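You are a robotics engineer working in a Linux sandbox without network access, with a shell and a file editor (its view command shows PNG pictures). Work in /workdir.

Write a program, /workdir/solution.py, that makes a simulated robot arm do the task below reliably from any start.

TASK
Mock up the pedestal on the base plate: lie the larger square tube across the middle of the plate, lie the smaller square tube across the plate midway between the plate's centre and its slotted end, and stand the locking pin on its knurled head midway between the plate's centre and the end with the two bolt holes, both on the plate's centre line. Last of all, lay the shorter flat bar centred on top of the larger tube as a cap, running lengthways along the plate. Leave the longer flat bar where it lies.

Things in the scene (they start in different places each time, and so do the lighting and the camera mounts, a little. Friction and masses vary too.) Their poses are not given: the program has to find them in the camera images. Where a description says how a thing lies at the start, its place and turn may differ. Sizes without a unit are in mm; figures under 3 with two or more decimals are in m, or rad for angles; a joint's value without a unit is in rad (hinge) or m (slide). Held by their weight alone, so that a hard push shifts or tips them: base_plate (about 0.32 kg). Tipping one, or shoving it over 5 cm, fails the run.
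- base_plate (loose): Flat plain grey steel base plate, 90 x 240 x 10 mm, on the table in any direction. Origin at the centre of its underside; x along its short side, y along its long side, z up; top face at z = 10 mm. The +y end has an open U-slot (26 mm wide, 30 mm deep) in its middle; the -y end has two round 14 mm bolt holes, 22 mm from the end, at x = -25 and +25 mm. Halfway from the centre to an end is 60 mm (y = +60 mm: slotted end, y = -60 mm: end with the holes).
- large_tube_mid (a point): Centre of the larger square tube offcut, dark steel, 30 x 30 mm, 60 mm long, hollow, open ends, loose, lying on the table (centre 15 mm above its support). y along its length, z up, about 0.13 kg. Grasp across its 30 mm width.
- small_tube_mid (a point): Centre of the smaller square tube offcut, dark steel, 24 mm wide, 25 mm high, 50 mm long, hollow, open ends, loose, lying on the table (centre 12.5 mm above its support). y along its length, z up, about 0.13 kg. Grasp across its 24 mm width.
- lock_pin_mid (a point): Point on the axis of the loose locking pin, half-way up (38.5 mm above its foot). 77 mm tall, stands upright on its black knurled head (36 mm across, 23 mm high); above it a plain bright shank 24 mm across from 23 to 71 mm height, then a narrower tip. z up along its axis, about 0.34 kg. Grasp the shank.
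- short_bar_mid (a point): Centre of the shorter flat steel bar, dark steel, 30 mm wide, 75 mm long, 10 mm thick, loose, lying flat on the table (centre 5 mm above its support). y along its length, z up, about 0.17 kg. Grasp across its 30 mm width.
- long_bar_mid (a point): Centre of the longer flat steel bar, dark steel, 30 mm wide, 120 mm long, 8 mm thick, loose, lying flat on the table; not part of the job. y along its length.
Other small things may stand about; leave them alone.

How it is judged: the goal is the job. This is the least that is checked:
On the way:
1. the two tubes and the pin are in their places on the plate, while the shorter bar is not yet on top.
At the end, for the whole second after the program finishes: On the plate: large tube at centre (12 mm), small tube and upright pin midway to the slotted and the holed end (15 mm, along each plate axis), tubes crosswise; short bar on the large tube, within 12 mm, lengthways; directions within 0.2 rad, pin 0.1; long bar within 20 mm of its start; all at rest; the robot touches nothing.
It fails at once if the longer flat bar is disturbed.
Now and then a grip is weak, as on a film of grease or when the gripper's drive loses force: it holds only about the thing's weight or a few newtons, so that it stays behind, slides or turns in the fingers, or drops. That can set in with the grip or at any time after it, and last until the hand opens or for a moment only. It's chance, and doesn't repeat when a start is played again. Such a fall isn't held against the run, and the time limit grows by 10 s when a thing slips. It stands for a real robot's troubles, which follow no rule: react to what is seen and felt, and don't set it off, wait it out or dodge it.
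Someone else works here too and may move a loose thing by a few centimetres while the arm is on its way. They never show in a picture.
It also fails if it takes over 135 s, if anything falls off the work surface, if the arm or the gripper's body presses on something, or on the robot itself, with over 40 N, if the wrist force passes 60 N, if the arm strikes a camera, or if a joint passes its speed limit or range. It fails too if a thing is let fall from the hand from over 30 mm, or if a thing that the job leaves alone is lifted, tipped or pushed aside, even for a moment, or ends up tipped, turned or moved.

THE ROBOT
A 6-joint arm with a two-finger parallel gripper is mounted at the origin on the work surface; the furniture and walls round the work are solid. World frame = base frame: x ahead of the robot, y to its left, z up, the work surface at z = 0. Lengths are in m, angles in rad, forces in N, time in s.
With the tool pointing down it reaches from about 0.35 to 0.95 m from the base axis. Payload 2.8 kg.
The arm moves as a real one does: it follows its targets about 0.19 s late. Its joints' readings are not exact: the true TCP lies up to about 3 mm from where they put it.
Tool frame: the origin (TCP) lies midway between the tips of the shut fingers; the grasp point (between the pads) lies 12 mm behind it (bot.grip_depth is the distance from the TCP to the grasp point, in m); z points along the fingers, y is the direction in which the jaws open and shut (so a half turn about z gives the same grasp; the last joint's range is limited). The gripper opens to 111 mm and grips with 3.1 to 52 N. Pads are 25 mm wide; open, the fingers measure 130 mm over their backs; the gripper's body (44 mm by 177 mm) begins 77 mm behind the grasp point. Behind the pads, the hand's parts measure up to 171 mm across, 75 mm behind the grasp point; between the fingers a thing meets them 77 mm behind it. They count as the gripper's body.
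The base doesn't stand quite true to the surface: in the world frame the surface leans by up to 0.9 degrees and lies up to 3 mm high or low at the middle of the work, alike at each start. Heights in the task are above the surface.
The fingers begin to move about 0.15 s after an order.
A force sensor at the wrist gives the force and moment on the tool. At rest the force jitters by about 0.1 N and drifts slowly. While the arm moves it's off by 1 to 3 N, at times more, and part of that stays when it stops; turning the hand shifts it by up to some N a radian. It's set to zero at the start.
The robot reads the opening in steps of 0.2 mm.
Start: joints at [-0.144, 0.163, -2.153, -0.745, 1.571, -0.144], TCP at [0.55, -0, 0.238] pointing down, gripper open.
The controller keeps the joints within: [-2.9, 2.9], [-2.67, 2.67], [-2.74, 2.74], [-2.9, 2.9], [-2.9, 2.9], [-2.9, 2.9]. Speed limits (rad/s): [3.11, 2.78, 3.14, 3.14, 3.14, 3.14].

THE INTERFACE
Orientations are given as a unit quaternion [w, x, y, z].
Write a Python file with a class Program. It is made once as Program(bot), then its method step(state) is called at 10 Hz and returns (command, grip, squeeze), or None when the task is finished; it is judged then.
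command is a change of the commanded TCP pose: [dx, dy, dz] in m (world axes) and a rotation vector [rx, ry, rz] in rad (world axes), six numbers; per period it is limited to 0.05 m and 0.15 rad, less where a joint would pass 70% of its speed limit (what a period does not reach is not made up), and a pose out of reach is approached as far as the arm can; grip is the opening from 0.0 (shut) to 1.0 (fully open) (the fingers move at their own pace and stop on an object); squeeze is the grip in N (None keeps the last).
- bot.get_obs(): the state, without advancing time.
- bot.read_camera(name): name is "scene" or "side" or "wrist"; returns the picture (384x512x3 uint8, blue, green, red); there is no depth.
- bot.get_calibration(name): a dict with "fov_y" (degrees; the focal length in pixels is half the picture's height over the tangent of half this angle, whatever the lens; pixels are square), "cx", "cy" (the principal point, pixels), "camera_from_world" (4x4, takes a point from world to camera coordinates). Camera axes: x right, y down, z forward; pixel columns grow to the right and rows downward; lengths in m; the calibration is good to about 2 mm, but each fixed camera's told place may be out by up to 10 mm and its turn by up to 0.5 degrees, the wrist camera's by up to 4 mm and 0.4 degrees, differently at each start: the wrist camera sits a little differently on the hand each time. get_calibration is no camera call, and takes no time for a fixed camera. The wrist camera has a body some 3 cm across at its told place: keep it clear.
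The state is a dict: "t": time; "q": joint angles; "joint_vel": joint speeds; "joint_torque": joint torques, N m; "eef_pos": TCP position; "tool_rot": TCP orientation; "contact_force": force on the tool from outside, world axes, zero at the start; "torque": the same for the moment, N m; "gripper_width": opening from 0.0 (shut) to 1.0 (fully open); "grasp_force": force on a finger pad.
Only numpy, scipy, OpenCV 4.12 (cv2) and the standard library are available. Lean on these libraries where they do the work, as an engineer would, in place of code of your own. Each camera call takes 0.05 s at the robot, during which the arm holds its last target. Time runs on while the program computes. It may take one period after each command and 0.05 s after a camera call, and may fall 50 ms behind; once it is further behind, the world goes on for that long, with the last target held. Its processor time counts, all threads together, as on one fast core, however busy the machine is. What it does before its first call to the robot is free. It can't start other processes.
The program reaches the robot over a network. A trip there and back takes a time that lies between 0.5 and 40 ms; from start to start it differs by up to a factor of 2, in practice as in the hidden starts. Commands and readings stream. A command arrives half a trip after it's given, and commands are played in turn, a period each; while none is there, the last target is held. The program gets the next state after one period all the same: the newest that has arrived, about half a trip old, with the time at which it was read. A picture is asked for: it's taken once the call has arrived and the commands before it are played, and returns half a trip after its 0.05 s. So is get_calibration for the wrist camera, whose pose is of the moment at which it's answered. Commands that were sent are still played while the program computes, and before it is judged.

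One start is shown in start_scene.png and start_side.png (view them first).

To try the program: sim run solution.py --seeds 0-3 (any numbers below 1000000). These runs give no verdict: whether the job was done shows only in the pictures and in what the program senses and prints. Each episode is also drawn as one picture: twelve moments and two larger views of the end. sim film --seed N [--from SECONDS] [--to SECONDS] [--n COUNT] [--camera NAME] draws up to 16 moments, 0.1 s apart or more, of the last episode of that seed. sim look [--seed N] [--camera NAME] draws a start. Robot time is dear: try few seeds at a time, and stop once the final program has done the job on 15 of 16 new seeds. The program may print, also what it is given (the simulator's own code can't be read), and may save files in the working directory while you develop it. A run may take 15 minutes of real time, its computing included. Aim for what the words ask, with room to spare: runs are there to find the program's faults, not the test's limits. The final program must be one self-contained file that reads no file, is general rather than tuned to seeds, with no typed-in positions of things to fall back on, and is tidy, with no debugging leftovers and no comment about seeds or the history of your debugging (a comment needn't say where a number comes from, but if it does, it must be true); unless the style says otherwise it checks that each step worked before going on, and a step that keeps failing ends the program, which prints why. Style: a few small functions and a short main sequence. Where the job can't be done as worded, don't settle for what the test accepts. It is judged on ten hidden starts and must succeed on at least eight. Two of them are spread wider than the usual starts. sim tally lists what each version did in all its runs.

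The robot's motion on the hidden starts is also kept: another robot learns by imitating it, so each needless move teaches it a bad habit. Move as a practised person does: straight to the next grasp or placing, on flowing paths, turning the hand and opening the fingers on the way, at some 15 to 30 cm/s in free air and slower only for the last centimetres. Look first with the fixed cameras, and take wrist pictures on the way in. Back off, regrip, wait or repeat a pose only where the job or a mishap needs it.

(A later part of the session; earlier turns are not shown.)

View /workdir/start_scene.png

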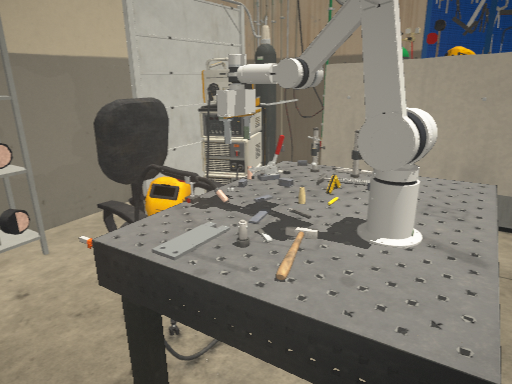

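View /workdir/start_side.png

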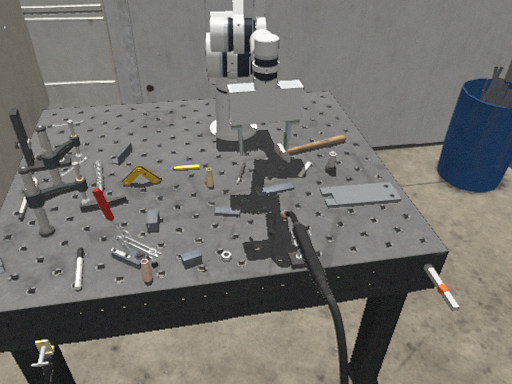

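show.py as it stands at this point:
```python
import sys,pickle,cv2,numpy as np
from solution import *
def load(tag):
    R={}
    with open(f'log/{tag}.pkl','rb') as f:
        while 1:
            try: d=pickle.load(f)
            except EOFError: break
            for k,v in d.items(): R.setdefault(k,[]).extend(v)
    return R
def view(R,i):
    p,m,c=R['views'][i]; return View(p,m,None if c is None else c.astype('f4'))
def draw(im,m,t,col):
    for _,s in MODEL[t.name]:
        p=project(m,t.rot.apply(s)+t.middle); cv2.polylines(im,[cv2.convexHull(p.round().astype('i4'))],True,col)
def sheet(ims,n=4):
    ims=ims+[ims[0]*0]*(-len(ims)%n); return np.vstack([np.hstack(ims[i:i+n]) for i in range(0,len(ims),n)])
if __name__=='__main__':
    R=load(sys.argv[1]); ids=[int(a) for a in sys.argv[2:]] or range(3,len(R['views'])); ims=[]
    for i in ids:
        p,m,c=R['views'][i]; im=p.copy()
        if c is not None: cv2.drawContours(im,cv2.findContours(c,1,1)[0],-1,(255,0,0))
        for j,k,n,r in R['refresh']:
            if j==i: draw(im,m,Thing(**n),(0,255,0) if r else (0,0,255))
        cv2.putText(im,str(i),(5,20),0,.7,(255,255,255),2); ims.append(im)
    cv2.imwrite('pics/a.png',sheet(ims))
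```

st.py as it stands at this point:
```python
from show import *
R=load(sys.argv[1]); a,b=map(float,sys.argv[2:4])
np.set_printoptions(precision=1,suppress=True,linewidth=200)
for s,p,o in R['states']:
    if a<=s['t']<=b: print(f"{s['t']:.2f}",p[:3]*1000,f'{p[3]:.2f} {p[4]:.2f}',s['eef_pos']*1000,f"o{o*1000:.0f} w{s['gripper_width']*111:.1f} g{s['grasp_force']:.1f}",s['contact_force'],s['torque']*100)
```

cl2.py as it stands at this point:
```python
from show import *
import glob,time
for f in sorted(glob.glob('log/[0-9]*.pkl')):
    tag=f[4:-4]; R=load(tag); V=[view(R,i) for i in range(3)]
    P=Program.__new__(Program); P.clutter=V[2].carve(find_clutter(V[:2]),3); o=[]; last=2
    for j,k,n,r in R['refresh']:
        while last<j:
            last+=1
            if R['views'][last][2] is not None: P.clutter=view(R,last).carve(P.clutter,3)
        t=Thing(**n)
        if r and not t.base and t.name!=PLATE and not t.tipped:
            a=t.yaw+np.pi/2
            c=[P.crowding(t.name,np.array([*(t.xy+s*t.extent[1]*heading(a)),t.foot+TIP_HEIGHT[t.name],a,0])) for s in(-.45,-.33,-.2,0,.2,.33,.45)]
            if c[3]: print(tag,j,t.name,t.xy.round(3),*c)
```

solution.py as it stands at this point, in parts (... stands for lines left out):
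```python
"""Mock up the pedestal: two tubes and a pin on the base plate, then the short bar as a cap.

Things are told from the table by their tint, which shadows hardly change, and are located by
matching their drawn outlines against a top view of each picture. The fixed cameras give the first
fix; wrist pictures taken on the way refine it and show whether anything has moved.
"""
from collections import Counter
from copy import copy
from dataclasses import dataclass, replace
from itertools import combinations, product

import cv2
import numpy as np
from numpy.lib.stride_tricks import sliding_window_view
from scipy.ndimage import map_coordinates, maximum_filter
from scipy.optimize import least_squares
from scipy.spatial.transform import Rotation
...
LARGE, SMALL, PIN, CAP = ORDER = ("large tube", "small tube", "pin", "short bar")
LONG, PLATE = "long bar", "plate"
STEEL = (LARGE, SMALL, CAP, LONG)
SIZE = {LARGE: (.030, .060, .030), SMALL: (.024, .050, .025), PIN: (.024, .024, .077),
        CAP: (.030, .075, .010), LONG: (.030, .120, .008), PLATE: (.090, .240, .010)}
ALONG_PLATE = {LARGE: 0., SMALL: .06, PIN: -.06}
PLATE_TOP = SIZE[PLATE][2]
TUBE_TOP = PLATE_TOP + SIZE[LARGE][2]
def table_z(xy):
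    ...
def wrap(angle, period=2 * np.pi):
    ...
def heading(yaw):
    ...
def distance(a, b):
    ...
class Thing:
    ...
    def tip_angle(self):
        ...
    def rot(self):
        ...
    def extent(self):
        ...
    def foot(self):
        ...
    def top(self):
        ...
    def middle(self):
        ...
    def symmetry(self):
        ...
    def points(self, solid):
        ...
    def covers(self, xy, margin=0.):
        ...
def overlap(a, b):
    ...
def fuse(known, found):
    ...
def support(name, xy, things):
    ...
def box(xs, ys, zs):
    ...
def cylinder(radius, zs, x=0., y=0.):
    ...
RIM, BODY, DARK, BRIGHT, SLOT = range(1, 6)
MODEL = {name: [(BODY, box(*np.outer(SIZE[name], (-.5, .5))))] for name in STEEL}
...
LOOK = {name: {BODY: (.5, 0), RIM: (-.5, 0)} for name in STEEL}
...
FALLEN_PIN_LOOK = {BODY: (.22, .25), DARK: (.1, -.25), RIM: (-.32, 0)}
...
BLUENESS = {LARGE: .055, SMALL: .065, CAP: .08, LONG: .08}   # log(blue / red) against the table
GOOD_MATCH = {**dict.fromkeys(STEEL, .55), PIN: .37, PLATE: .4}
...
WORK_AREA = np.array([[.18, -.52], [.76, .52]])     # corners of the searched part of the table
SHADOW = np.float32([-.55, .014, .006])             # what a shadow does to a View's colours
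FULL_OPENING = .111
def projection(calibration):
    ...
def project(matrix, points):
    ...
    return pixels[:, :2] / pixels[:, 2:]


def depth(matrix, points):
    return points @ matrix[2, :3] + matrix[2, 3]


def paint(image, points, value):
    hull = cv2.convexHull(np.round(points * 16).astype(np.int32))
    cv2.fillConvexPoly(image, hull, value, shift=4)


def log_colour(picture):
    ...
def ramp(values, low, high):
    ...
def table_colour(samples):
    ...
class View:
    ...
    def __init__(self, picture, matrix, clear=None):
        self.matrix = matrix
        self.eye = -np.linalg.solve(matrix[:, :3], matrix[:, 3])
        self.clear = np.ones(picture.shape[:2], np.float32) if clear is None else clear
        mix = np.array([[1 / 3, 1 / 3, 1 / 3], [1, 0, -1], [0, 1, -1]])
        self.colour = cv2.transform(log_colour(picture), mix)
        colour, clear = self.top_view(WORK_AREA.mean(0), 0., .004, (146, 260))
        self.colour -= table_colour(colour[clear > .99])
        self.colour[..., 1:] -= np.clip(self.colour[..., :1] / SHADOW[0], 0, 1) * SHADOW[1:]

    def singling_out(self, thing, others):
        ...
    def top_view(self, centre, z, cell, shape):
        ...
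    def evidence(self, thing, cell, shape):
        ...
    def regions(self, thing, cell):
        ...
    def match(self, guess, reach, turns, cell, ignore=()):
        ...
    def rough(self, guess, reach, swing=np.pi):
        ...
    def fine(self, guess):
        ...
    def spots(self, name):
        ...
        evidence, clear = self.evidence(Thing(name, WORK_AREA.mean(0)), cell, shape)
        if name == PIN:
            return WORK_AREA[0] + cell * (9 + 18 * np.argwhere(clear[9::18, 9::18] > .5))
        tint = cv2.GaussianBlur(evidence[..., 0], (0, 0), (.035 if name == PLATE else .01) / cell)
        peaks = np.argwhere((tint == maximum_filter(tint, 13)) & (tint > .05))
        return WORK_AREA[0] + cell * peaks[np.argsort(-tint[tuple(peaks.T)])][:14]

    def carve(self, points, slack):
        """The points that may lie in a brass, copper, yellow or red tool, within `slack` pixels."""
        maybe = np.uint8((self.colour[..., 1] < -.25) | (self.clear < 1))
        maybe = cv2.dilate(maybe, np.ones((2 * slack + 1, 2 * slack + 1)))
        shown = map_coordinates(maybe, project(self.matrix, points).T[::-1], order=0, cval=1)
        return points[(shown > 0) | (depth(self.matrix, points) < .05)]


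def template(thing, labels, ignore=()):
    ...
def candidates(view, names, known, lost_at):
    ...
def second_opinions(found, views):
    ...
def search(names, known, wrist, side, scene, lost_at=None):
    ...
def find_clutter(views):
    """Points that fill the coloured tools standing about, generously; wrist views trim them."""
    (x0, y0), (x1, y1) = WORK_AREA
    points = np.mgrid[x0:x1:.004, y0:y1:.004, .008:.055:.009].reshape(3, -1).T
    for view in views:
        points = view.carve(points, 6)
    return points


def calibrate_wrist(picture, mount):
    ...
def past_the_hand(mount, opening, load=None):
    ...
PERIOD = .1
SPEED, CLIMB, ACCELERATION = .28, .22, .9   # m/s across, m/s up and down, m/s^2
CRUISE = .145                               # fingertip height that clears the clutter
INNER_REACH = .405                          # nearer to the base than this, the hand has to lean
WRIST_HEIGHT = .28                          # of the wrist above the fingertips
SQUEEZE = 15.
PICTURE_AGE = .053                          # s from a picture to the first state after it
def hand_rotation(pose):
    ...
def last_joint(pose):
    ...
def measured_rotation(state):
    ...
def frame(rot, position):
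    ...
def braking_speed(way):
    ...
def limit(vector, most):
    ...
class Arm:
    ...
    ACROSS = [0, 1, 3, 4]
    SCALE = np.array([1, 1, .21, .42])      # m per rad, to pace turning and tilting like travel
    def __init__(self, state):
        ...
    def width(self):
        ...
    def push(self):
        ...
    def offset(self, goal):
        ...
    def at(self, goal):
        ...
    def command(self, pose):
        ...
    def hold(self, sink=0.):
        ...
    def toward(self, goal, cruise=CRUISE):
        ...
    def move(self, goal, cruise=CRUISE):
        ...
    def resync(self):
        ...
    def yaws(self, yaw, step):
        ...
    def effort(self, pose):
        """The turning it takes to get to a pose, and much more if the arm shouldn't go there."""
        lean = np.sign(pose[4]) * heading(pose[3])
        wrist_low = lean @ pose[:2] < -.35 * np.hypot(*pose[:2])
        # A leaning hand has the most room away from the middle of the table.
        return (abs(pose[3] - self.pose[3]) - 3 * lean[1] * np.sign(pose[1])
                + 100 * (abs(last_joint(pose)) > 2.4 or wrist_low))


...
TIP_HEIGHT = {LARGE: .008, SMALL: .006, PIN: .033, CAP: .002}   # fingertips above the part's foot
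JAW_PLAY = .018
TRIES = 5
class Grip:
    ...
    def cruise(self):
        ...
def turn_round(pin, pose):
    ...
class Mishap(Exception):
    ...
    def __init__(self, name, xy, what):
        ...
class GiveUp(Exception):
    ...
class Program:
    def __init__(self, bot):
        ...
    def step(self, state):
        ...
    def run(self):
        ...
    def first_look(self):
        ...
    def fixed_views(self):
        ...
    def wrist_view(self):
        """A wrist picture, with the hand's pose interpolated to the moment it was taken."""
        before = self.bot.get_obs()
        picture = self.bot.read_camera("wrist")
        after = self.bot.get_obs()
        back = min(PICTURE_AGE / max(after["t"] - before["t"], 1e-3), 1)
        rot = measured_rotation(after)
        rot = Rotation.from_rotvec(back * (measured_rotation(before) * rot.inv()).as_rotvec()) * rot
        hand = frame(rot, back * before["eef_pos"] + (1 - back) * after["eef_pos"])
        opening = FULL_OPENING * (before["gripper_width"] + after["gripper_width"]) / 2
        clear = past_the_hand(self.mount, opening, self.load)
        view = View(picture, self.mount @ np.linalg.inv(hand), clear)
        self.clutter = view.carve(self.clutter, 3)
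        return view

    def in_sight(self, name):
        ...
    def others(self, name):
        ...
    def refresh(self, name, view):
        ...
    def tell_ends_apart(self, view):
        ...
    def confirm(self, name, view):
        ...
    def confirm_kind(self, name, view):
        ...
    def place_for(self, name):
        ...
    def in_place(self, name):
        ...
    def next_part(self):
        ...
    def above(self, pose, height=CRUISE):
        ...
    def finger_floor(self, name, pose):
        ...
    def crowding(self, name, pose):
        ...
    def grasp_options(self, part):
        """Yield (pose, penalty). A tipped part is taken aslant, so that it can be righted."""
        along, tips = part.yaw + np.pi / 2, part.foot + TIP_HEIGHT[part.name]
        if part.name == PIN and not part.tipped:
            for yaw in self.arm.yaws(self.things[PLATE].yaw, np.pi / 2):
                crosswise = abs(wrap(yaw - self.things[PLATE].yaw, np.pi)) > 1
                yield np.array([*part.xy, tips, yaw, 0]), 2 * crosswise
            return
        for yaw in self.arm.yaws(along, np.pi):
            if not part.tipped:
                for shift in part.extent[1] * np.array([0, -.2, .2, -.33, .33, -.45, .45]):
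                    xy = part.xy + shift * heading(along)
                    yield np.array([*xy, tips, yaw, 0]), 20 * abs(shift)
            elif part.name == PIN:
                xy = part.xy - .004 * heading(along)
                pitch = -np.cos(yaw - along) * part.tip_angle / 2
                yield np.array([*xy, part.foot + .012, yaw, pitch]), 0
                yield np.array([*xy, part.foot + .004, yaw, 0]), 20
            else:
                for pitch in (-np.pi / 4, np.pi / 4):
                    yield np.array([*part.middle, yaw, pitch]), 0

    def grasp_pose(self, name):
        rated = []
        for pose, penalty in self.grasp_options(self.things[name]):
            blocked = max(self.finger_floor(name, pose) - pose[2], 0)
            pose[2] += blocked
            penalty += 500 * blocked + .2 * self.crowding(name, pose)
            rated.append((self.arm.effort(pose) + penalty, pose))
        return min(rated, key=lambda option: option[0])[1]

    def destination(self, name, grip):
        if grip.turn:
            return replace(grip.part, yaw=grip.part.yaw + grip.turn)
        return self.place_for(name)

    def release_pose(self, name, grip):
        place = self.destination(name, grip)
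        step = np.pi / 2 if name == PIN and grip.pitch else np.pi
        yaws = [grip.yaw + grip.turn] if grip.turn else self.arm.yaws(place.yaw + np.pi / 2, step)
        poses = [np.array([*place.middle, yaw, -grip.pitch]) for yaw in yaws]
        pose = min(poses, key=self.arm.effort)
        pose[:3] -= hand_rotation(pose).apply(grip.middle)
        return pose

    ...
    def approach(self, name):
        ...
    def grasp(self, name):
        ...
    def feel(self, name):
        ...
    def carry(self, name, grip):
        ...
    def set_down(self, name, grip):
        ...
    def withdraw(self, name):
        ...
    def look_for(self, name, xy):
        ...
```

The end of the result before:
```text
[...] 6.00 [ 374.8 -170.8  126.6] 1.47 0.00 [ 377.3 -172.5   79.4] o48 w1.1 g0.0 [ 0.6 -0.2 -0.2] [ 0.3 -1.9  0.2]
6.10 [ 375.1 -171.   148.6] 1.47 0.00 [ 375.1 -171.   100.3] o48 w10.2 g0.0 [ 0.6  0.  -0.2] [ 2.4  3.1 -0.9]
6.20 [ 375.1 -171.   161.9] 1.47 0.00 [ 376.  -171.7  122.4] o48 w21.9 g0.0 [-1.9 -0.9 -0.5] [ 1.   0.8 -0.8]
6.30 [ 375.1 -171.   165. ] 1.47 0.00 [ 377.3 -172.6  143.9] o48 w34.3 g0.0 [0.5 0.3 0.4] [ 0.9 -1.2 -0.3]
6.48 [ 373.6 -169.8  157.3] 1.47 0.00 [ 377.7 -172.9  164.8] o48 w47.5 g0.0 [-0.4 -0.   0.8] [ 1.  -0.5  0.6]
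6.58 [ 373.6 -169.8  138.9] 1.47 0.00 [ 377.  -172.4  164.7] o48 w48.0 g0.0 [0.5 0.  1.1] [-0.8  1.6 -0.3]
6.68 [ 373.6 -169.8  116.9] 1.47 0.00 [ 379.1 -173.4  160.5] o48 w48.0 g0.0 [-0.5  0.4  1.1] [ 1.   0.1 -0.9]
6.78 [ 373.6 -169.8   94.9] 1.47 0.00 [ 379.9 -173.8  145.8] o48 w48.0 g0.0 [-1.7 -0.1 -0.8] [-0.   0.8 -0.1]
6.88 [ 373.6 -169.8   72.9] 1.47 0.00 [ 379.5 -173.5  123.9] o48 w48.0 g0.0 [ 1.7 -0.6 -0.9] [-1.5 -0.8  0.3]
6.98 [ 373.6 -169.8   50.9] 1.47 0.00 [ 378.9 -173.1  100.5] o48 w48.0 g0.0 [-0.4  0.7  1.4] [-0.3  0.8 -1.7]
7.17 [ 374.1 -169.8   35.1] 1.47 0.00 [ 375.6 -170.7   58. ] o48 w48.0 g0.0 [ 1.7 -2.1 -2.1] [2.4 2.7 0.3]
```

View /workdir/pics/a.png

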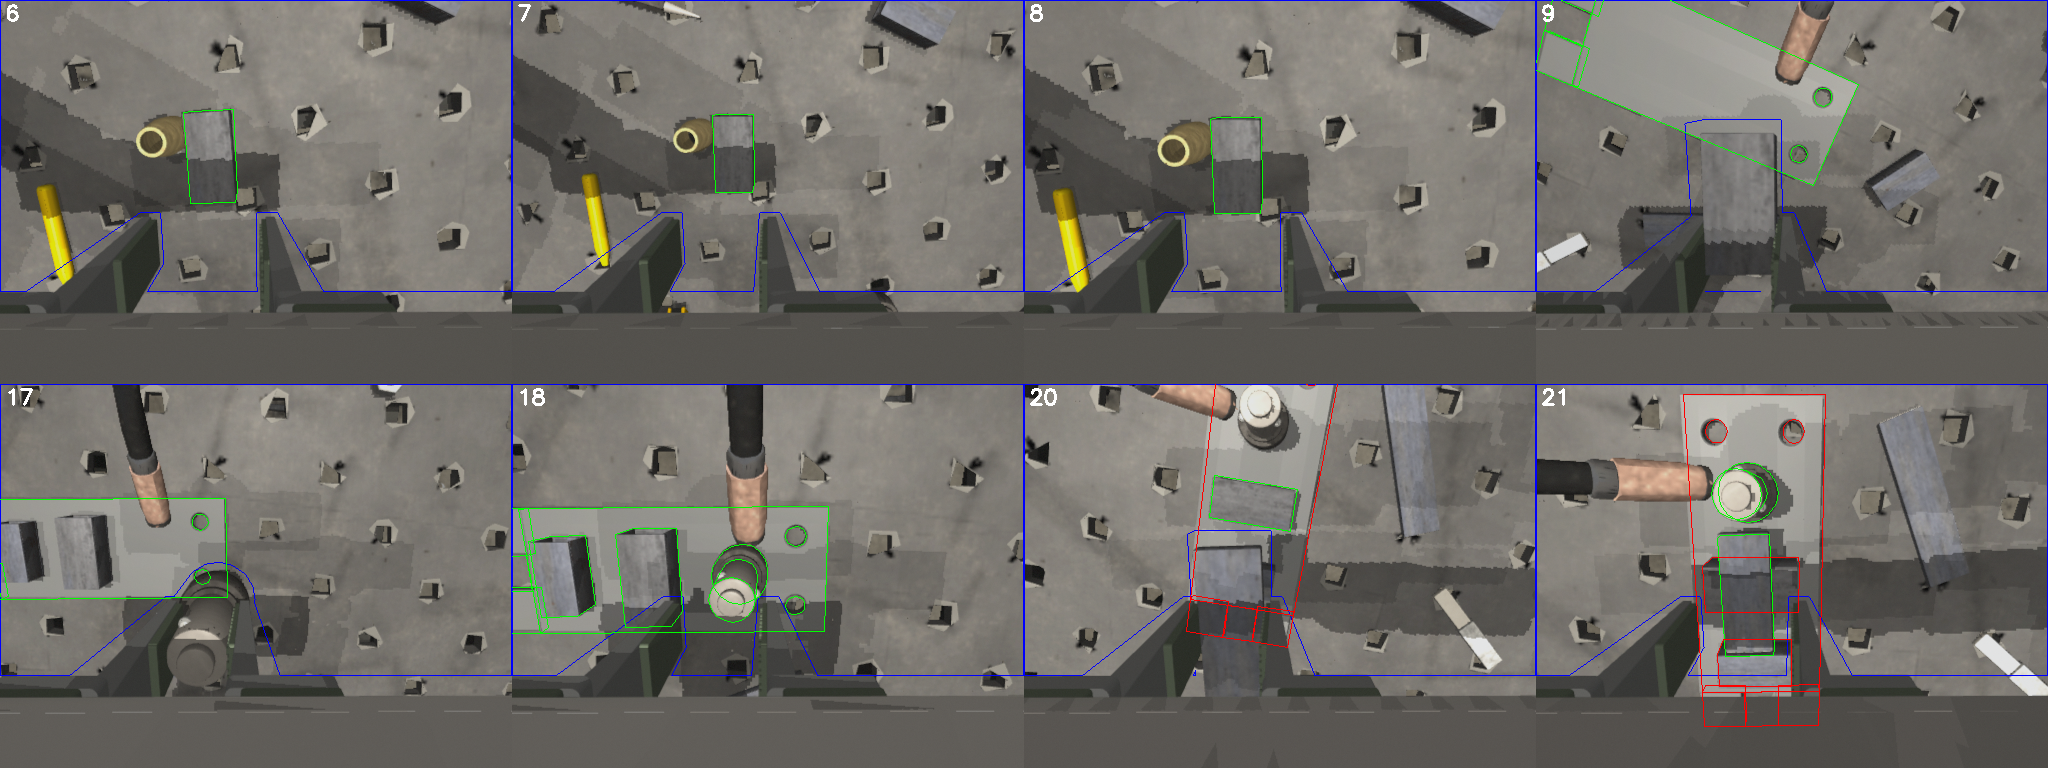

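```bash
cd /workdir && python3 - <<'E'
s=open('solution.py').read()
def rep(a,b):
    global s
    assert s.count(a)==1,(s.count(a),a); s=s.replace(a,b)
rep('''fix; wrist pictures taken on the way refine it and show whether anything has moved.
''','''fix; wrist pictures taken on the way refine it, and show whether anything has moved or stands in the
fingers' way. Each part is fetched, set down by feel and checked; a lost part is looked for again.
''')
rep('''        """A wrist picture, with the hand's pose interpolated to the moment it was taken."""''',
    '''        """A wrist picture, posed for the moment it was taken. It also trims the clutter."""''')
open('solution.py','w').write(s)
E
awk 'length>100{print FILENAME":"FNR": "length}' solution.py; sed -n 575,745p solution.py; sim run solution.py --seeds 100-103
```

```text
        self.bot = bot
        self.cameras = {name: projection(bot.get_calibration(name)) for name in ("side", "scene")}
        self.arm = Arm(bot.get_obs())
        self.things = {}
        self.mount = None       # projection from the tool frame into the wrist picture
        self.load = None        # outline of the held part, in the tool frame
        self.clutter = None     # points that the hand should keep away from
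        self.slot_lead = 0.     # how much better the plate has matched this way round than reversed
        self.job = self.run()

    def step(self, state):
        self.arm.state = state
        try:
            return next(self.job, None)
        except GiveUp as reason:
            print(f"Giving up: {reason}.")
            return None

    def run(self):
        self.first_look()
        tries = Counter()
        while name := self.next_part():
            tries[name] += 1
            if tries[name] > TRIES:
                raise GiveUp(f"the {name} is still not in place after {TRIES} tries")
            try:
                yield from self.approach(name)
                grip = yield from self.grasp(name)
                yield from self.carry(name, grip)
                yield from self.set_down(name, grip)
                yield from self.withdraw(name)
            except Mishap as mishap:
                print(f"At {self.arm.state['t']:.1f} s {mishap}.")
                yield from self.look_for(mishap.name, mishap.xy)
        yield from self.arm.move(self.above(self.arm.pose))
        print("The pedestal is built.")

    # ------------------------------------------------------------ what is where

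    def first_look(self):
        fixed = self.fixed_views()
        picture = self.bot.read_camera("wrist")
        told = projection(self.bot.get_calibration("wrist"))
        state = self.bot.get_obs()
        hand = frame(measured_rotation(state), state["eef_pos"])
        self.mount = calibrate_wrist(picture, told @ hand)
        clear = past_the_hand(self.mount, FULL_OPENING)
        wrist = View(picture, self.mount @ np.linalg.inv(hand), clear)
        for names in ((PLATE,), STEEL, (PIN,)):
            self.things.update(search(names, self.things, wrist, *fixed))
            missing = [name for name in names if name not in self.things and name != LONG]
            if missing:
                raise GiveUp(f"can't see the {' or the '.join(missing)}")
        for view in (*fixed, wrist):
            self.tell_ends_apart(view)
        self.clutter = wrist.carve(find_clutter(fixed), 3)

    def fixed_views(self):
        return [View(self.bot.read_camera(name), matrix) for name, matrix in self.cameras.items()]

    def wrist_view(self):
        """A wrist picture, posed for the moment it was taken. It also trims the clutter."""
        before = self.bot.get_obs()
        picture = self.bot.read_camera("wrist")
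        after = self.bot.get_obs()
        back = min(PICTURE_AGE / max(after["t"] - before["t"], 1e-3), 1)
        rot = measured_rotation(after)
        rot = Rotation.from_rotvec(back * (measured_rotation(before) * rot.inv()).as_rotvec()) * rot
        hand = frame(rot, back * before["eef_pos"] + (1 - back) * after["eef_pos"])
        opening = FULL_OPENING * (before["gripper_width"] + after["gripper_width"]) / 2
        clear = past_the_hand(self.mount, opening, self.load)
        view = View(picture, self.mount @ np.linalg.inv(hand), clear)
        self.clutter = view.carve(self.clutter, 3)
        return view

    def in_sight(self, name):
        """The share of the thing that a wrist picture taken now would show."""
        thing, state = self.things[name], self.arm.state
        points = thing.points(box(*np.outer(SIZE[name], (-.45, 0, .45))))
        points = measured_rotation(state).inv().apply(points - state["eef_pos"])
        clear = past_the_hand(self.mount, self.arm.width, self.load)
        return map_coordinates(clear, project(self.mount, points).T[::-1], order=0).mean()

    def others(self, name):
        return [thing for other, thing in self.things.items() if other not in (name, PLATE)]

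    def refresh(self, name, view):
        """Update a thing from a wrist view: True if seen, None if hidden, False if it's gone."""
        known, good = self.things[name], GOOD_MATCH[name]
        view = view.singling_out(known, self.others(name))
        found = view.fine(known)
        if found.seen < (.45 if name == PLATE else .55):
            return None
        if found.score < good + .15 or distance(found.xy, known.xy) > .006:
            moved = view.fine(view.rough(known, .06, .8 if name == PLATE else np.pi))
            if moved.seen > .6 and moved.score > found.score + .03:
                found = replace(moved, base=support(name, moved.xy, self.things))
        if name == PIN and found.score < good + .15:
            turned = view.fine(view.rough(replace(found, tipped=not found.tipped), .04))
            if turned.seen > .8 and turned.score > found.score + .09:
                found = replace(turned, base=support(name, turned.xy, self.things))
        if found.score < good:
            return False if found.seen > .8 and found.score < good - .1 else None
        self.things[name] = fuse(known, found)
        if name == PLATE:
            self.tell_ends_apart(view)
        return True

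    def tell_ends_apart(self, view):
        """Weigh up which end of the plate is the slotted one, until there is no doubt left."""
        if self.slot_lead > .3:
            return
        plate = self.things[PLATE]
        this_way = view.fine(view.rough(plate, .02, .1))
        reverse = view.fine(replace(this_way, yaw=this_way.yaw + np.pi))
        self.slot_lead += (this_way.score - reverse.score) * min(this_way.seen, reverse.seen) ** 2
        if self.slot_lead < 0:
            self.things[PLATE] = replace(plate, yaw=plate.yaw + np.pi)
            self.slot_lead = -self.slot_lead

    def confirm(self, name, view):
        """Refresh a part, which must not have gone missing."""
        if self.refresh(name, view) is False:
            raise Mishap(name, self.things[name].xy, "is not where it should be")

    def confirm_kind(self, name, view):
        """From afar the steel parts can be mistaken for one another; close up they can't."""
        part = self.things[name]
        if name == PIN or part.base or part.tipped or part.weight < .25:
            return
        for other in self.others(name):
            if other.name in STEEL and not other.base:
                rival = view.fine(view.rough(replace(part, name=other.name), .02, .3))
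                if rival.seen > .7 and rival.score > part.score + .05:
                    self.things[other.name] = rival
                    raise Mishap(name, other.xy, f"turns out to be the {other.name}")

    def place_for(self, name):
        """Where the part belongs, going by where the plate and the large tube are."""
        plate = self.things[PLATE]
        if name == CAP:
            return Thing(CAP, self.things[LARGE].xy, plate.yaw, TUBE_TOP)
        across = plate.yaw + np.pi / 2
        return Thing(name, plate.xy + ALONG_PLATE[name] * heading(across), across, PLATE_TOP)

    def in_place(self, name):
        part, place = self.things[name], self.place_for(name)
        askew = name != PIN and abs(wrap(part.yaw - place.yaw, np.pi)) > .14
        return (not part.tipped and not askew and part.base == place.base
                and distance(part.xy, place.xy) < (.009 if name in (LARGE, CAP) else .012))

    def next_part(self):
        """The first part that is out of place. Under its cap the large tube has to stay."""
        movable = ORDER[1:] if self.things[CAP].base == TUBE_TOP else ORDER
        return next((name for name in movable if not self.in_place(name)), None)

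    # ------------------------------------------------------------ where the hand goes

    def above(self, pose, height=CRUISE):
        return np.array([*pose[:2], height, self.arm.pose[3], 0])

    def finger_floor(self, name, pose):
        """The lowest the fingertips can go at this pose without landing on another thing."""
        across = (SIZE[name][0] + JAW_PLAY) / 2
        corners = box((-.012, 0, .012), (-across - .009, -across, across, across + .009), (0,))
        spots = pose[:2] + hand_rotation(pose).apply(corners)[:, :2]
        return max((thing.top + .002 for thing in (self.things[PLATE], *self.others(name))
                    if any(thing.covers(spot) for spot in spots)), default=-np.inf)

    def crowding(self, name, pose):
        """How many points of clutter lie in the way of the open fingers."""
seed 100: stopped at 11.72 s: the arm or the gripper's body pressed on something with over 40 N (gripper body/arm wrist3 on toggle_clamp_c6) (11.72 s, 1.18 s of it while the program computed)
  peaks (forces smoothed over 0.04 s; joint_speed as a share of its limit): {'wrist_N': 41.52, 'joint_speed': 0.43}
seed 101: ran (34.1 s, 0.83 s of it while the program computed)
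  peaks (forces smoothed over 0.04 s; joint_speed as a share of its limit): {'wrist_N': 14.18, 'joint_speed': 0.4}
  printed:
    The pedestal is built.
seed 102: ran (31.55 s, 1.13 s of it while the program computed)
  peaks (forces smoothed over 0.04 s; joint_speed as a share of its limit): {'wrist_N': 10.0, 'joint_speed': 0.33}; upsets: ['large_tube was moved 26 mm at 1.7 s']
  printed:
    The pedestal is built.
seed 103: ran (30.23 s, 1.25 s of it while the program computed)
  peaks (forces smoothed over 0.04 s; joint_speed as a share of its limit): {'wrist_N': 15.69, 'joint_speed': 0.38}; upsets: ['large_tube was moved 18 mm at 2.1 s']
  printed:
    The pedestal is built.
seed 100 drawn, picture: /workdir/pics/film_50_100.png
seed 101 drawn, picture: /workdir/pics/film_50_101.png
seed 102 drawn, picture: /workdir/pics/film_50_102.png
seed 103 drawn, picture: /workdir/pics/film_50_103.png
4 run
```

View /workdir/pics/film_50_100.png

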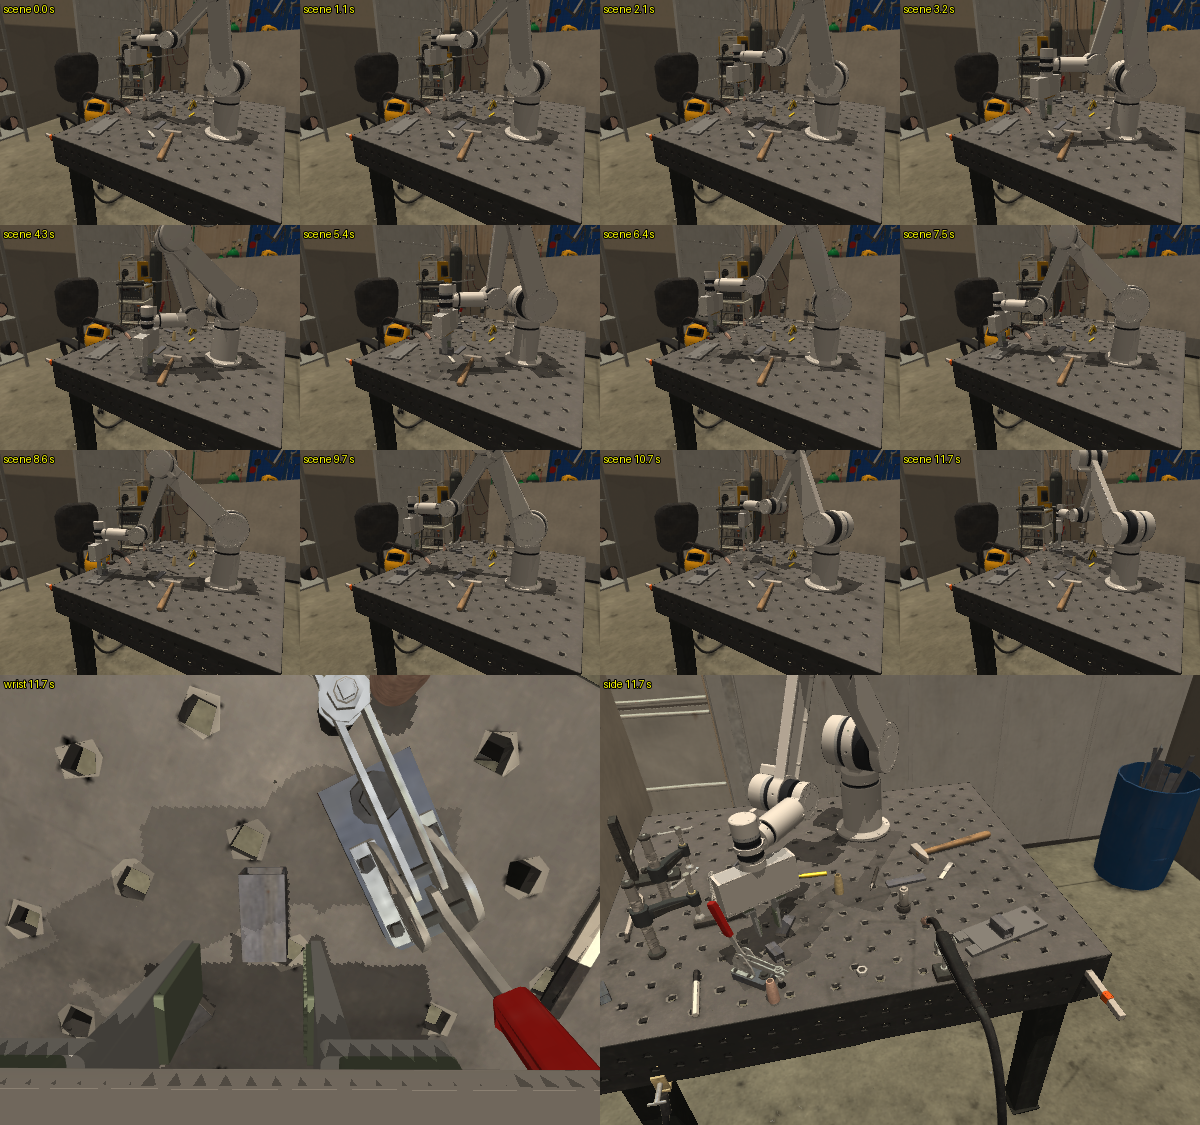

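```bash
cd /workdir && python3 - <<'E'
s=open('solution.py').read()
def rep(a,b):
    global s
    assert s.count(a)==1,(s.count(a),a); s=s.replace(a,b)
rep('''    def carve(self, points, slack):
        """The points that may lie in a brass, copper, yellow or red tool, within `slack` pixels."""
        maybe = np.uint8((self.colour[..., 1] < -.25) | (self.clear < 1))
''','''    def carve(self, points, slack, warmth=.25):
        """The points that may lie in a brass, copper, yellow or red tool, within `slack` pixels."""
        maybe = np.uint8((self.colour[..., 1] < -warmth) | (self.clear < 1))
''')
rep('''    points = np.mgrid[x0:x1:.004, y0:y1:.004, .008:.055:.009].reshape(3, -1).T
    for view in views:
        points = view.carve(points, 6)
    return points
''','''    low = np.mgrid[x0:x1:.004, y0:y1:.004, .008:.055:.009].reshape(3, -1).T
    high = np.mgrid[x0:x1:.006, y0:y1:.006, .09:.22:.015].reshape(3, -1).T
    for view in views:
        # Higher up the brown walls are in the background, so only strong colours count.
        low, high = view.carve(low, 6), view.carve(high, 4, warmth=1.)
    return np.vstack([low, high])
''')
rep('''        """How many points of clutter lie in the way of the open fingers."""
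        x, y, z = ((self.clutter - pose[:3]) @ hand_rotation(pose).as_matrix()).T
        backs = (SIZE[name][0] + JAW_PLAY) / 2 + .011 - .12 * z
        return np.sum((np.abs(x) < .014) & (np.abs(y) < backs) & (z < 0))
''','''        """How many points of clutter the open hand would meet on its way down to this pose."""
        near = self.clutter[distance(self.clutter.T, pose) < .16] - pose[:3]
        swept = near[:, None] - np.outer((0, .03, .06, .09), (0, 0, 1))
        x, y, z = (swept @ hand_rotation(pose).as_matrix()).T
        eye, backs = eye_of(self.mount), (SIZE[name][0] + JAW_PLAY) / 2 + .011 - .12 * z
        fingers = (abs(x) < .014) & (abs(y) < backs) & (z < 0)
        body = (abs(x) < .026) & (abs(y) < .093) & (z < -.085)
        camera = (distance((x, y), eye) < .025) & (z < eye[2] + .025)
        return (fingers | body | camera).any(0).sum()
''')
rep('''def paint(image''','''def eye_of(matrix):
    return -np.linalg.solve(matrix[:, :3], matrix[:, 3])


def paint(image''')
rep('''self.eye = -np.linalg.solve(matrix[:, :3], matrix[:, 3])''','''self.eye = eye_of(matrix)''')
rep('''                for shift in part.extent[1] * np.array([0, -.2, .2, -.33, .33, -.45, .45]):
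                    xy = part.xy + shift * heading(along)
                    yield np.array([*xy, tips, yaw, 0]), 20 * abs(shift)
''','''                for shift, pitch in product((0, -.2, .2, -.33, .33, -.45, .45), (0, -.3, .3)):
                    xy = part.xy + shift * part.extent[1] * heading(along)
                    pose = np.array([*xy, tips + .0125 * abs(pitch), yaw, pitch])
                    yield pose, 1.5 * abs(shift) + 10 * abs(pitch)
''')
rep('''        """Yield (pose, penalty). A tipped part is taken aslant, so that it can be righted."""
''','''        """Yield (pose, penalty). Off-centre and leaning grasps are for getting past clutter.

        A tipped part is taken aslant, so that it can be righted.
        """
''')
a=s.index('        rated = []\n'); b=s.index('    def destination')
s=s[:a]+'''        options = [(self.arm.effort(pose) + penalty, pose)
                   for pose, penalty in self.grasp_options(self.things[name])]
        least, best = np.inf, None
        for cost, pose in sorted(options, key=lambda option: option[0]):
            if cost >= least:
                break
            blocked = max(self.finger_floor(name, pose) - pose[2], 0)
            pose[2] += blocked
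            cost += 500 * blocked + .2 * self.crowding(name, pose)
            if cost < least:
                least, best = cost, pose
        return best

'''+s[b:]
rep('''        poses = [np.array([*place.middle, yaw, -grip.pitch]) for yaw in yaws]
''','''        pitch = -grip.pitch if grip.part.tipped else grip.pitch
        poses = [np.array([*place.middle, yaw, pitch]) for yaw in yaws]
''')
rep('''        lean = np.sign(pose[4]) * heading(pose[3])
        wrist_low = lean @ pose[:2] < -.35 * np.hypot(*pose[:2])
        # A leaning hand has the most room away from the middle of the table.
        return (abs(pose[3] - self.pose[3]) - 3 * lean[1] * np.sign(pose[1])
                + 100 * (abs(last_joint(pose)) > 2.4 or wrist_low))
''','''        lean, radius = pose[4] * heading(pose[3]), np.hypot(*pose[:2])
        cramped = -lean @ pose[:2] / radius > np.clip((radius - INNER_REACH) / WRIST_HEIGHT, 0, .3)
        # A leaning hand has the most room away from the middle of the table.
        return (abs(pose[3] - self.pose[3]) - 3.6 * lean[1] * np.sign(pose[1])
                + 100 * (abs(last_joint(pose)) > 2.4 or cramped))
''')
open('solution.py','w').write(s)
E
cat > cl3.py <<'E'
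from show import *
import time,glob,tv
tv.View=View
S=[[tv.views(d)[k] for k in('side','scene','wrist')] for d in tv.D]+[[view(load(f[4:-4]),i) for i in range(3)] for f in sorted(glob.glob('log/[0-9]*.pkl'))]
from scipy.cluster.hierarchy import fclusterdata
for V in S:
    t=time.process_time(); c=V[2].carve(find_clutter(V[:2]),3); t=time.process_time()-t
    h=c[c[:,2]>.06]; l=fclusterdata(h,.02,'distance') if len(h)>1 else []
    print(f'{t:.2f}',*[f'{(l==k).sum()}:{h[l==k].min(0).round(2)}{h[l==k].max(0).round(2)}' for k in set(l)])
R=load('5751612'); st=R['states'][0][0]; print(eye_of(R['views'][2][1]@frame(measured_rotation(st),st['eef_pos'])))
E
python3 cl3.py
```

```text
0.16 449:[ 0.55 -0.44  0.1 ][ 0.62 -0.38  0.2 ]
0.16 511:[ 0.5  -0.37  0.14][ 0.59 -0.27  0.21] 491:[ 0.56 -0.44  0.09][ 0.64 -0.38  0.2 ]
0.16 500:[ 0.5  -0.37  0.14][ 0.6  -0.26  0.21] 486:[ 0.56 -0.44  0.1 ][ 0.65 -0.38  0.21]
0.16 643:[ 0.5  -0.37  0.12][ 0.59 -0.26  0.21] 551:[ 0.56 -0.44  0.09][ 0.64 -0.38  0.2 ]
0.14 358:[ 0.51 -0.38  0.16][ 0.59 -0.28  0.21] 445:[ 0.56 -0.45  0.1 ][ 0.65 -0.39  0.21]
0.14 458:[ 0.52 -0.38  0.15][ 0.61 -0.27  0.21] 470:[ 0.57 -0.44  0.1 ][ 0.65 -0.39  0.21]
0.14 511:[ 0.51 -0.36  0.15][ 0.61 -0.26  0.21] 466:[ 0.57 -0.43  0.1 ][ 0.65 -0.37  0.21]
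0.14 510:[ 0.49 -0.38  0.14][ 0.59 -0.27  0.21] 450:[ 0.55 -0.44  0.1 ][ 0.63 -0.38  0.2 ]
0.15 344:[ 0.56 -0.44  0.12][ 0.64 -0.39  0.21]
0.14 460:[ 0.55 -0.44  0.1 ][ 0.64 -0.38  0.21]
0.14 233:[ 0.55 -0.43  0.12][ 0.62 -0.39  0.21]
0.14 535:[ 0.56 -0.45  0.1 ][ 0.65 -0.39  0.21]
0.14 595:[ 0.5  -0.38  0.14][ 0.6  -0.27  0.21] 524:[ 0.56 -0.45  0.09][ 0.64 -0.39  0.2 ]
0.13 459:[ 0.58 -0.44  0.1 ][ 0.65 -0.39  0.21]
0.14 512:[ 0.5  -0.37  0.14][ 0.59 -0.27  0.21] 493:[ 0.56 -0.44  0.09][ 0.64 -0.38  0.2 ]
0.13 448:[ 0.55 -0.44  0.1 ][ 0.62 -0.38  0.2 ]
0.14 524:[ 0.49 -0.37  0.14][ 0.58 -0.26  0.21] 469:[ 0.55 -0.44  0.1 ][ 0.62 -0.38  0.2 ]
0.14 588:[ 0.5  -0.38  0.14][ 0.6  -0.27  0.21] 521:[ 0.56 -0.45  0.09][ 0.65 -0.39  0.21]
0.14 561:[ 0.5  -0.39  0.14][ 0.59 -0.28  0.21] 438:[ 0.56 -0.45  0.1 ][ 0.64 -0.39  0.21]
0.14 512:[ 0.5  -0.37  0.14][ 0.59 -0.27  0.21] 493:[ 0.56 -0.44  0.09][ 0.64 -0.38  0.2 ]
0.14 646:[ 0.5  -0.37  0.12][ 0.59 -0.26  0.21] 551:[ 0.56 -0.44  0.09][ 0.64 -0.38  0.2 ]
0.13 507:[ 0.5  -0.37  0.14][ 0.6  -0.26  0.21] 487:[ 0.56 -0.44  0.1 ][ 0.64 -0.38  0.21]
0.13 371:[ 0.51 -0.38  0.16][ 0.6  -0.28  0.21] 443:[ 0.56 -0.45  0.1 ][ 0.64 -0.39  0.21]
0.14 458:[ 0.52 -0.38  0.15][ 0.61 -0.27  0.21] 477:[ 0.57 -0.44  0.1 ][ 0.65 -0.39  0.21]
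0.14 548:[ 0.51 -0.38  0.14][ 0.61 -0.27  0.21] 526:[ 0.57 -0.45  0.1 ][ 0.65 -0.39  0.21]
0.14 561:[ 0.5  -0.39  0.14][ 0.59 -0.28  0.21] 438:[ 0.56 -0.45  0.1 ][ 0.64 -0.39  0.21]
0.14 458:[ 0.52 -0.38  0.15][ 0.61 -0.27  0.21] 477:[ 0.57 -0.44  0.1 ][ 0.65 -0.39  0.21]
0.13 512:[ 0.51 -0.36  0.15][ 0.61 -0.26  0.21] 467:[ 0.57 -0.43  0.1 ][ 0.65 -0.37  0.21]
0.13 511:[ 0.49 -0.38  0.14][ 0.59 -0.27  0.21] 448:[ 0.55 -0.44  0.1 ][ 0.63 -0.38  0.2 ]
0.13 527:[ 0.49 -0.38  0.14][ 0.59 -0.28  0.21] 511:[ 0.55 -0.45  0.1 ][ 0.64 -0.39  0.21]
0.13 245:[ 0.55 -0.44  0.1 ][ 0.62 -0.39  0.2 ]
0.14 548:[ 0.51 -0.38  0.14][ 0.61 -0.27  0.21] 526:[ 0.57 -0.45  0.1 ][ 0.65 -0.39  0.21]
0.14 482:[ 0.56 -0.44  0.1 ][ 0.64 -0.38  0.21]
0.13 236:[ 0.56 -0.44  0.12][ 0.62 -0.39  0.21]
0.14 342:[ 0.56 -0.44  0.12][ 0.64 -0.39  0.21]
0.14 461:[ 0.55 -0.44  0.1 ][ 0.64 -0.38  0.21]
0.13 532:[ 0.49 -0.38  0.15][ 0.59 -0.27  0.21] 525:[ 0.55 -0.44  0.1 ][ 0.63 -0.38  0.21]
0.13 642:[ 0.48 -0.38  0.12][ 0.58 -0.26  0.21] 555:[ 0.54 -0.44  0.09][ 0.62 -0.38  0.21]
0.13 416:[ 0.57 -0.45  0.1 ][ 0.65 -0.39  0.2 ]
0.14 496:[ 0.5  -0.38  0.15][ 0.59 -0.27  0.21] 454:[ 0.55 -0.44  0.12][ 0.64 -0.39  0.21]
[ 0.0621  0.0223 -0.1632]
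```

```bash
cd /workdir && python3 - <<'E'
s=open('solution.py').read()
def rep(a,b):
    global s
    assert s.count(a)==1,(s.count(a),a); s=s.replace(a,b)
rep('''    def carve(self, points, slack, warmth=.25):''','''    def carve(self, points, slack, red_only=False):''')
rep('''        maybe = np.uint8((self.colour[..., 1] < -warmth) | (self.clear < 1))
        maybe = cv2.dilate(maybe, np.ones((2 * slack + 1, 2 * slack + 1)))
''','''        coloured = self.colour[..., 2] < -.8 if red_only else self.colour[..., 1] < -.25
        maybe = cv2.dilate(np.uint8(coloured | (self.clear < 1)), np.ones((2 * slack + 1,) * 2))
''')
rep('''so only strong colours count.
        low, high = view.carve(low, 6), view.carve(high, 4, warmth=1.)''','''so only red counts.
        low, high = view.carve(low, 6), view.carve(high, 4, red_only=True)''')
open('solution.py','w').write(s)
E
python3 cl3.py | head -20; python3 mkdev.py;  sim run dev.py --seeds 100
```

```text
0.18 501:[ 0.55 -0.44  0.09][ 0.62 -0.38  0.21]
0.19 544:[ 0.56 -0.44  0.09][ 0.64 -0.38  0.21]
0.19 531:[ 0.56 -0.44  0.1 ][ 0.65 -0.38  0.21]
0.20 572:[ 0.56 -0.44  0.09][ 0.64 -0.38  0.2 ]
0.21 497:[ 0.56 -0.45  0.1 ][ 0.65 -0.39  0.21]
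0.19 514:[ 0.57 -0.44  0.1 ][ 0.66 -0.39  0.21]
0.21 478:[ 0.57 -0.43  0.1 ][ 0.65 -0.37  0.21]
0.19 499:[ 0.55 -0.44  0.09][ 0.63 -0.38  0.21]
0.21 463:[ 0.56 -0.45  0.12][ 0.65 -0.39  0.21]
0.20 530:[ 0.55 -0.44  0.09][ 0.64 -0.38  0.21]
0.19 494:[ 0.55 -0.44  0.1 ][ 0.63 -0.38  0.21]
0.18 565:[ 0.56 -0.45  0.1 ][ 0.65 -0.39  0.21]
0.21 570:[ 0.56 -0.45  0.09][ 0.65 -0.39  0.2 ]
0.21 499:[ 0.58 -0.44  0.1 ][ 0.65 -0.39  0.21]
0.21 544:[ 0.56 -0.44  0.09][ 0.64 -0.38  0.21]
0.19 501:[ 0.55 -0.44  0.09][ 0.62 -0.38  0.21]
0.19 510:[ 0.55 -0.44  0.1 ][ 0.63 -0.38  0.21]
0.21 542:[ 0.56 -0.45  0.09][ 0.65 -0.39  0.21]
0.19 492:[ 0.56 -0.45  0.1 ][ 0.64 -0.39  0.21]
0.21 544:[ 0.56 -0.44  0.09][ 0.64 -0.38  0.21]
seed 100: ran (34.73 s, 2.16 s of it while the program computed)
  peaks (forces smoothed over 0.04 s; joint_speed as a share of its limit): {'wrist_N': 16.15, 'joint_speed': 0.43}
  printed:
    log 32534501
    search [2, 0, 1] 0.21s plate [616.6 243.8] yaw -2.86 base 0.00 s0.64/1.00
    search [2, 0, 1] 1.60s large tube [262. 318.] yaw 1.56 base 0.00 s0.80/1.00 | small tube [ 573. -324.] yaw -1.19 base 0.00 s0.70/1.00 | short bar [ 462. -292.] yaw 1.15 base 0.00 s0.80/0.83 | long bar [341.  60.] yaw 0.11 base 0.00 s0.84/1.00
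    search [2, 0, 1] 0.42s pin [465.  30.] yaw 0.00 base 0.00 s0.45/1.00
     4.2 v3 True large tube [263. 326.] yaw 1.71 base 0.00 s0.92/1.00 d8  36ms
     7.2 v4 True plate [621.4 248.6] yaw -2.88 base 0.00 s0.77/0.92 d7  76ms
     9.8 v5 True plate [617.9 248.6] yaw -2.88 base 0.00 s0.74/0.81 d4  56ms
     9.8 v5 True large tube [621.4 245.6] yaw -1.29 base 0.01 s0.82/0.99 d3 err [ 3.5 -3. ] 0.02 12ms
     11.6 v6 True small tube [ 568. -324.] yaw -1.08 base 0.00 s0.87/1.00 d5  8ms
     12.5 v7 True small tube [ 568.7 -321.3] yaw -1.11 base 0.00 s0.91/1.00 d3  8ms
     16.0 v8 True plate [617.9 250. ] yaw -2.88 base 0.00 s0.75/0.63 d1  24ms
     18.3 v9 True plate [616.6 250.6] yaw -2.88 base 0.00 s0.71/0.66 d1  24ms
     18.3 v9 True small tube [634.2 192. ] yaw -1.36 base 0.01 s0.87/1.00 d1 err [ 2.3 -0.6] -0.04 4ms
     18.3 v9 True large tube [620.8 247.3] yaw -1.29 base 0.01 s0.90/0.91 d2 err [ 4.2 -3.3] 0.02 8ms
     19.4 v10 True pin [468.  27.] yaw 0.00 base 0.00 s0.55/0.82 d4  4ms
     22.1 v11 True plate [617.7 250.6] yaw -2.88 base 0.00 s0.77/0.88 d1  20ms
     24.5 v12 True plate [616.4 250. ] yaw -2.88 base 0.00 s0.75/0.73 d1  20ms
     24.5 v12 True pin [603.  307.5] yaw -1.30 base 0.01 s0.64/1.00 d1 err [ 2.1 -0.4] 0.00 0ms
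     24.5 v12 True large tube [620.8 246.7] yaw -1.29 base 0.01 s0.79/1.00 d1 err [ 4.4 -3.2] 0.02 8ms
     24.5 v12 True small tube [634.2 190. ] yaw -1.33 base 0.01 s0.81/1.00 d2 err [ 2.2 -2.1] -0.02 4ms
     26.4 v13 True short bar [ 462. -292.] yaw 1.21 base 0.00 s0.90/1.00 d0  8ms
     27.2 v14 True short bar [ 463.3 -290.7] yaw 1.20 base 0.00 s0.89/1.00 d2  8ms
     31.0 v15 None KEPT plate [616.4 250. ] yaw -2.88 base 0.00 s0.75/0.73 d0  16ms
     31.0 v15 None KEPT large tube [620.8 246.7] yaw -1.29 base 0.01 s0.79/1.00 d0 err [ 4.4 -3.2] 0.02 8ms
     33.1 v16 True plate [616.4 250.6] yaw -2.88 base 0.00 s0.77/0.48 d1  28ms
     33.1 v16 True short bar [621.8 247.7] yaw -2.90 base 0.04 s0.69/0.82 d1 err [1. 1.] -0.02 40ms
     33.1 v16 None KEPT large tube [620.8 246.7] yaw -1.29 base 0.01 s0.79/1.00 d0 err [ 4.4 -3.9] 0.02 12ms
     33.1 v16 True small tube [634.7 192. ] yaw -1.34 base 0.01 s0.72/0.94 d2 err [ 2.7 -0.6] -0.03 8ms
     33.1 v16 None KEPT pin [603.  307.5] yaw -1.30 base 0.01 s0.64/1.00 d0 err [ 2.1 -1. ] 0.00 4ms
    The pedestal is built.
seed 100 drawn, picture: /workdir/pics/film_51_100.png
1 run
```

```bash
cd /workdir && python3 st.py 32534501 11.4 18.5 | cut -c1-100 | awk 'NR%3==0'; sim film --seed 100 --from 11.5 --to 18.5 --n 12 --camera side
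```

```text
11.64 [ 598.  -233.6  145. ] 0.36 0.26 [ 599.4 -172.   146.7] o42 w42.0 g0.0 [-3.5  1.6 -0.1] [  6.1
12.08 [ 584.9 -304.   134.2] 0.47 0.29 [ 593.5 -255.2  146.4] o42 w42.0 g0.0 [-1.6  0.6  0.5] [  9.4
12.38 [ 582.6 -316.3   68.6] 0.49 0.30 [ 583.7 -308.   118. ] o42 w42.0 g0.0 [-0.1 -1.4 -0.1] [  6.4
12.78 [ 583.5 -314.    24.4] 0.46 0.30 [ 583.7 -316.    49.1] o42 w42.0 g0.0 [-0.1 -0.9 -1.4] [  9.8
13.07 [ 583.5 -314.    10.5] 0.46 0.30 [ 582.5 -314.8   20.4] o42 w42.0 g0.0 [-0.8 -0.9  0.3] [  8.3
13.38 [ 583.5 -314.     8.8] 0.46 0.30 [ 582.2 -314.3    9.8] o0 w41.8 g0.0 [-0.7  0.7 -0.4] [  9.2 
13.68 [ 583.5 -314.    19.6] 0.46 0.30 [ 582.3 -314.3    9.1] o0 w25.2 g14.8 [-0.7  0.7  1.8] [ 9.1 
13.97 [ 583.5 -314.    85.2] 0.46 0.30 [ 582.2 -314.2   33.2] o0 w25.2 g14.8 [ 1.  -0.8 -0.6] [ 11.9
14.28 [ 588.3 -275.9  142.1] 0.44 0.30 [ 583.9 -312.   100.6] o0 w25.2 g14.8 [ 0.  -2.5 -3. ] [  6.3
14.57 [ 598.9 -192.8  145. ] 0.41 0.30 [ 597.1 -258.5  147.1] o0 w25.2 g14.8 [ 1.4 -0.6 -0.7] [  9.2
14.88 [ 609.4 -109.8  145. ] 0.38 0.30 [ 607.3 -175.3  148. ] o0 w25.2 g14.8 [-0.8  1.6 -0.2] [ 11.7
15.18 [620.  -26.7 145. ] 0.35 0.30 [614.8 -91.  145.2] o0 w25.2 g14.8 [-2.  -0.7 -1.1] [ 10.6 -29.7
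15.47 [630.6  56.3 145. ] 0.32 0.30 [626.   -7.9 149.9] o0 w25.2 g14.8 [-0.2  1.9 -2.6] [  7.1 -27.4
15.78 [641.1 139.4 145. ] 0.28 0.30 [636.8  75.4 150.2] o0 w25.2 g14.8 [-0.6 -0.6 -2.8] [  7.9 -26.7
16.17 [647.9 195.1 112.6] 0.26 0.30 [648.8 172.8 142.7] o0 w25.2 g14.8 [-0.4  1.1 -2.1] [ 17.3 -29.2
16.47 [648.  195.9  50.6] 0.26 0.30 [652.4 193.9  99.3] o0 w25.2 g14.8 [ 1.6  0.9 -0.6] [ 10.1 -30.5
16.77 [648.  195.9  24.3] 0.26 0.30 [651.3 195.1  45. ] o0 w25.2 g14.8 [-0.1 -0.6 -1.5] [  6.8 -29.1
17.07 [648.  195.9  17. ] 0.26 0.30 [649.4 195.8  23.7] o0 w25.2 g14.8 [-0.6  0.2 -0.8] [  7.9 -28.1
17.37 [648.  195.9  15.4] 0.26 0.30 [648.9 195.9  18.1] o0 w25.2 g14.8 [-1.   0.1  3.9] [-8.3 25.2  
17.67 [648.  195.9  17.6] 0.26 0.30 [649.3 196.   17.9] o38 w33.6 g0.0 [0.3 0.1 0.7] [  6.7 -17.6  -
17.97 [648.  195.9  72. ] 0.26 0.30 [645.5 195.3  23.4] o38 w38.0 g0.0 [-0.2  0.1  0.5] [  6.6 -22.4
18.27 [633.8 183.  134.8] 0.26 0.28 [643.4 194.9  84.9] o38 w38.0 g0.0 [-0.7 -1.  -0.6] [  6.1 -22.3
picture: /workdir/pics/part_1_100.png
```

View /workdir/pics/part_1_100.png

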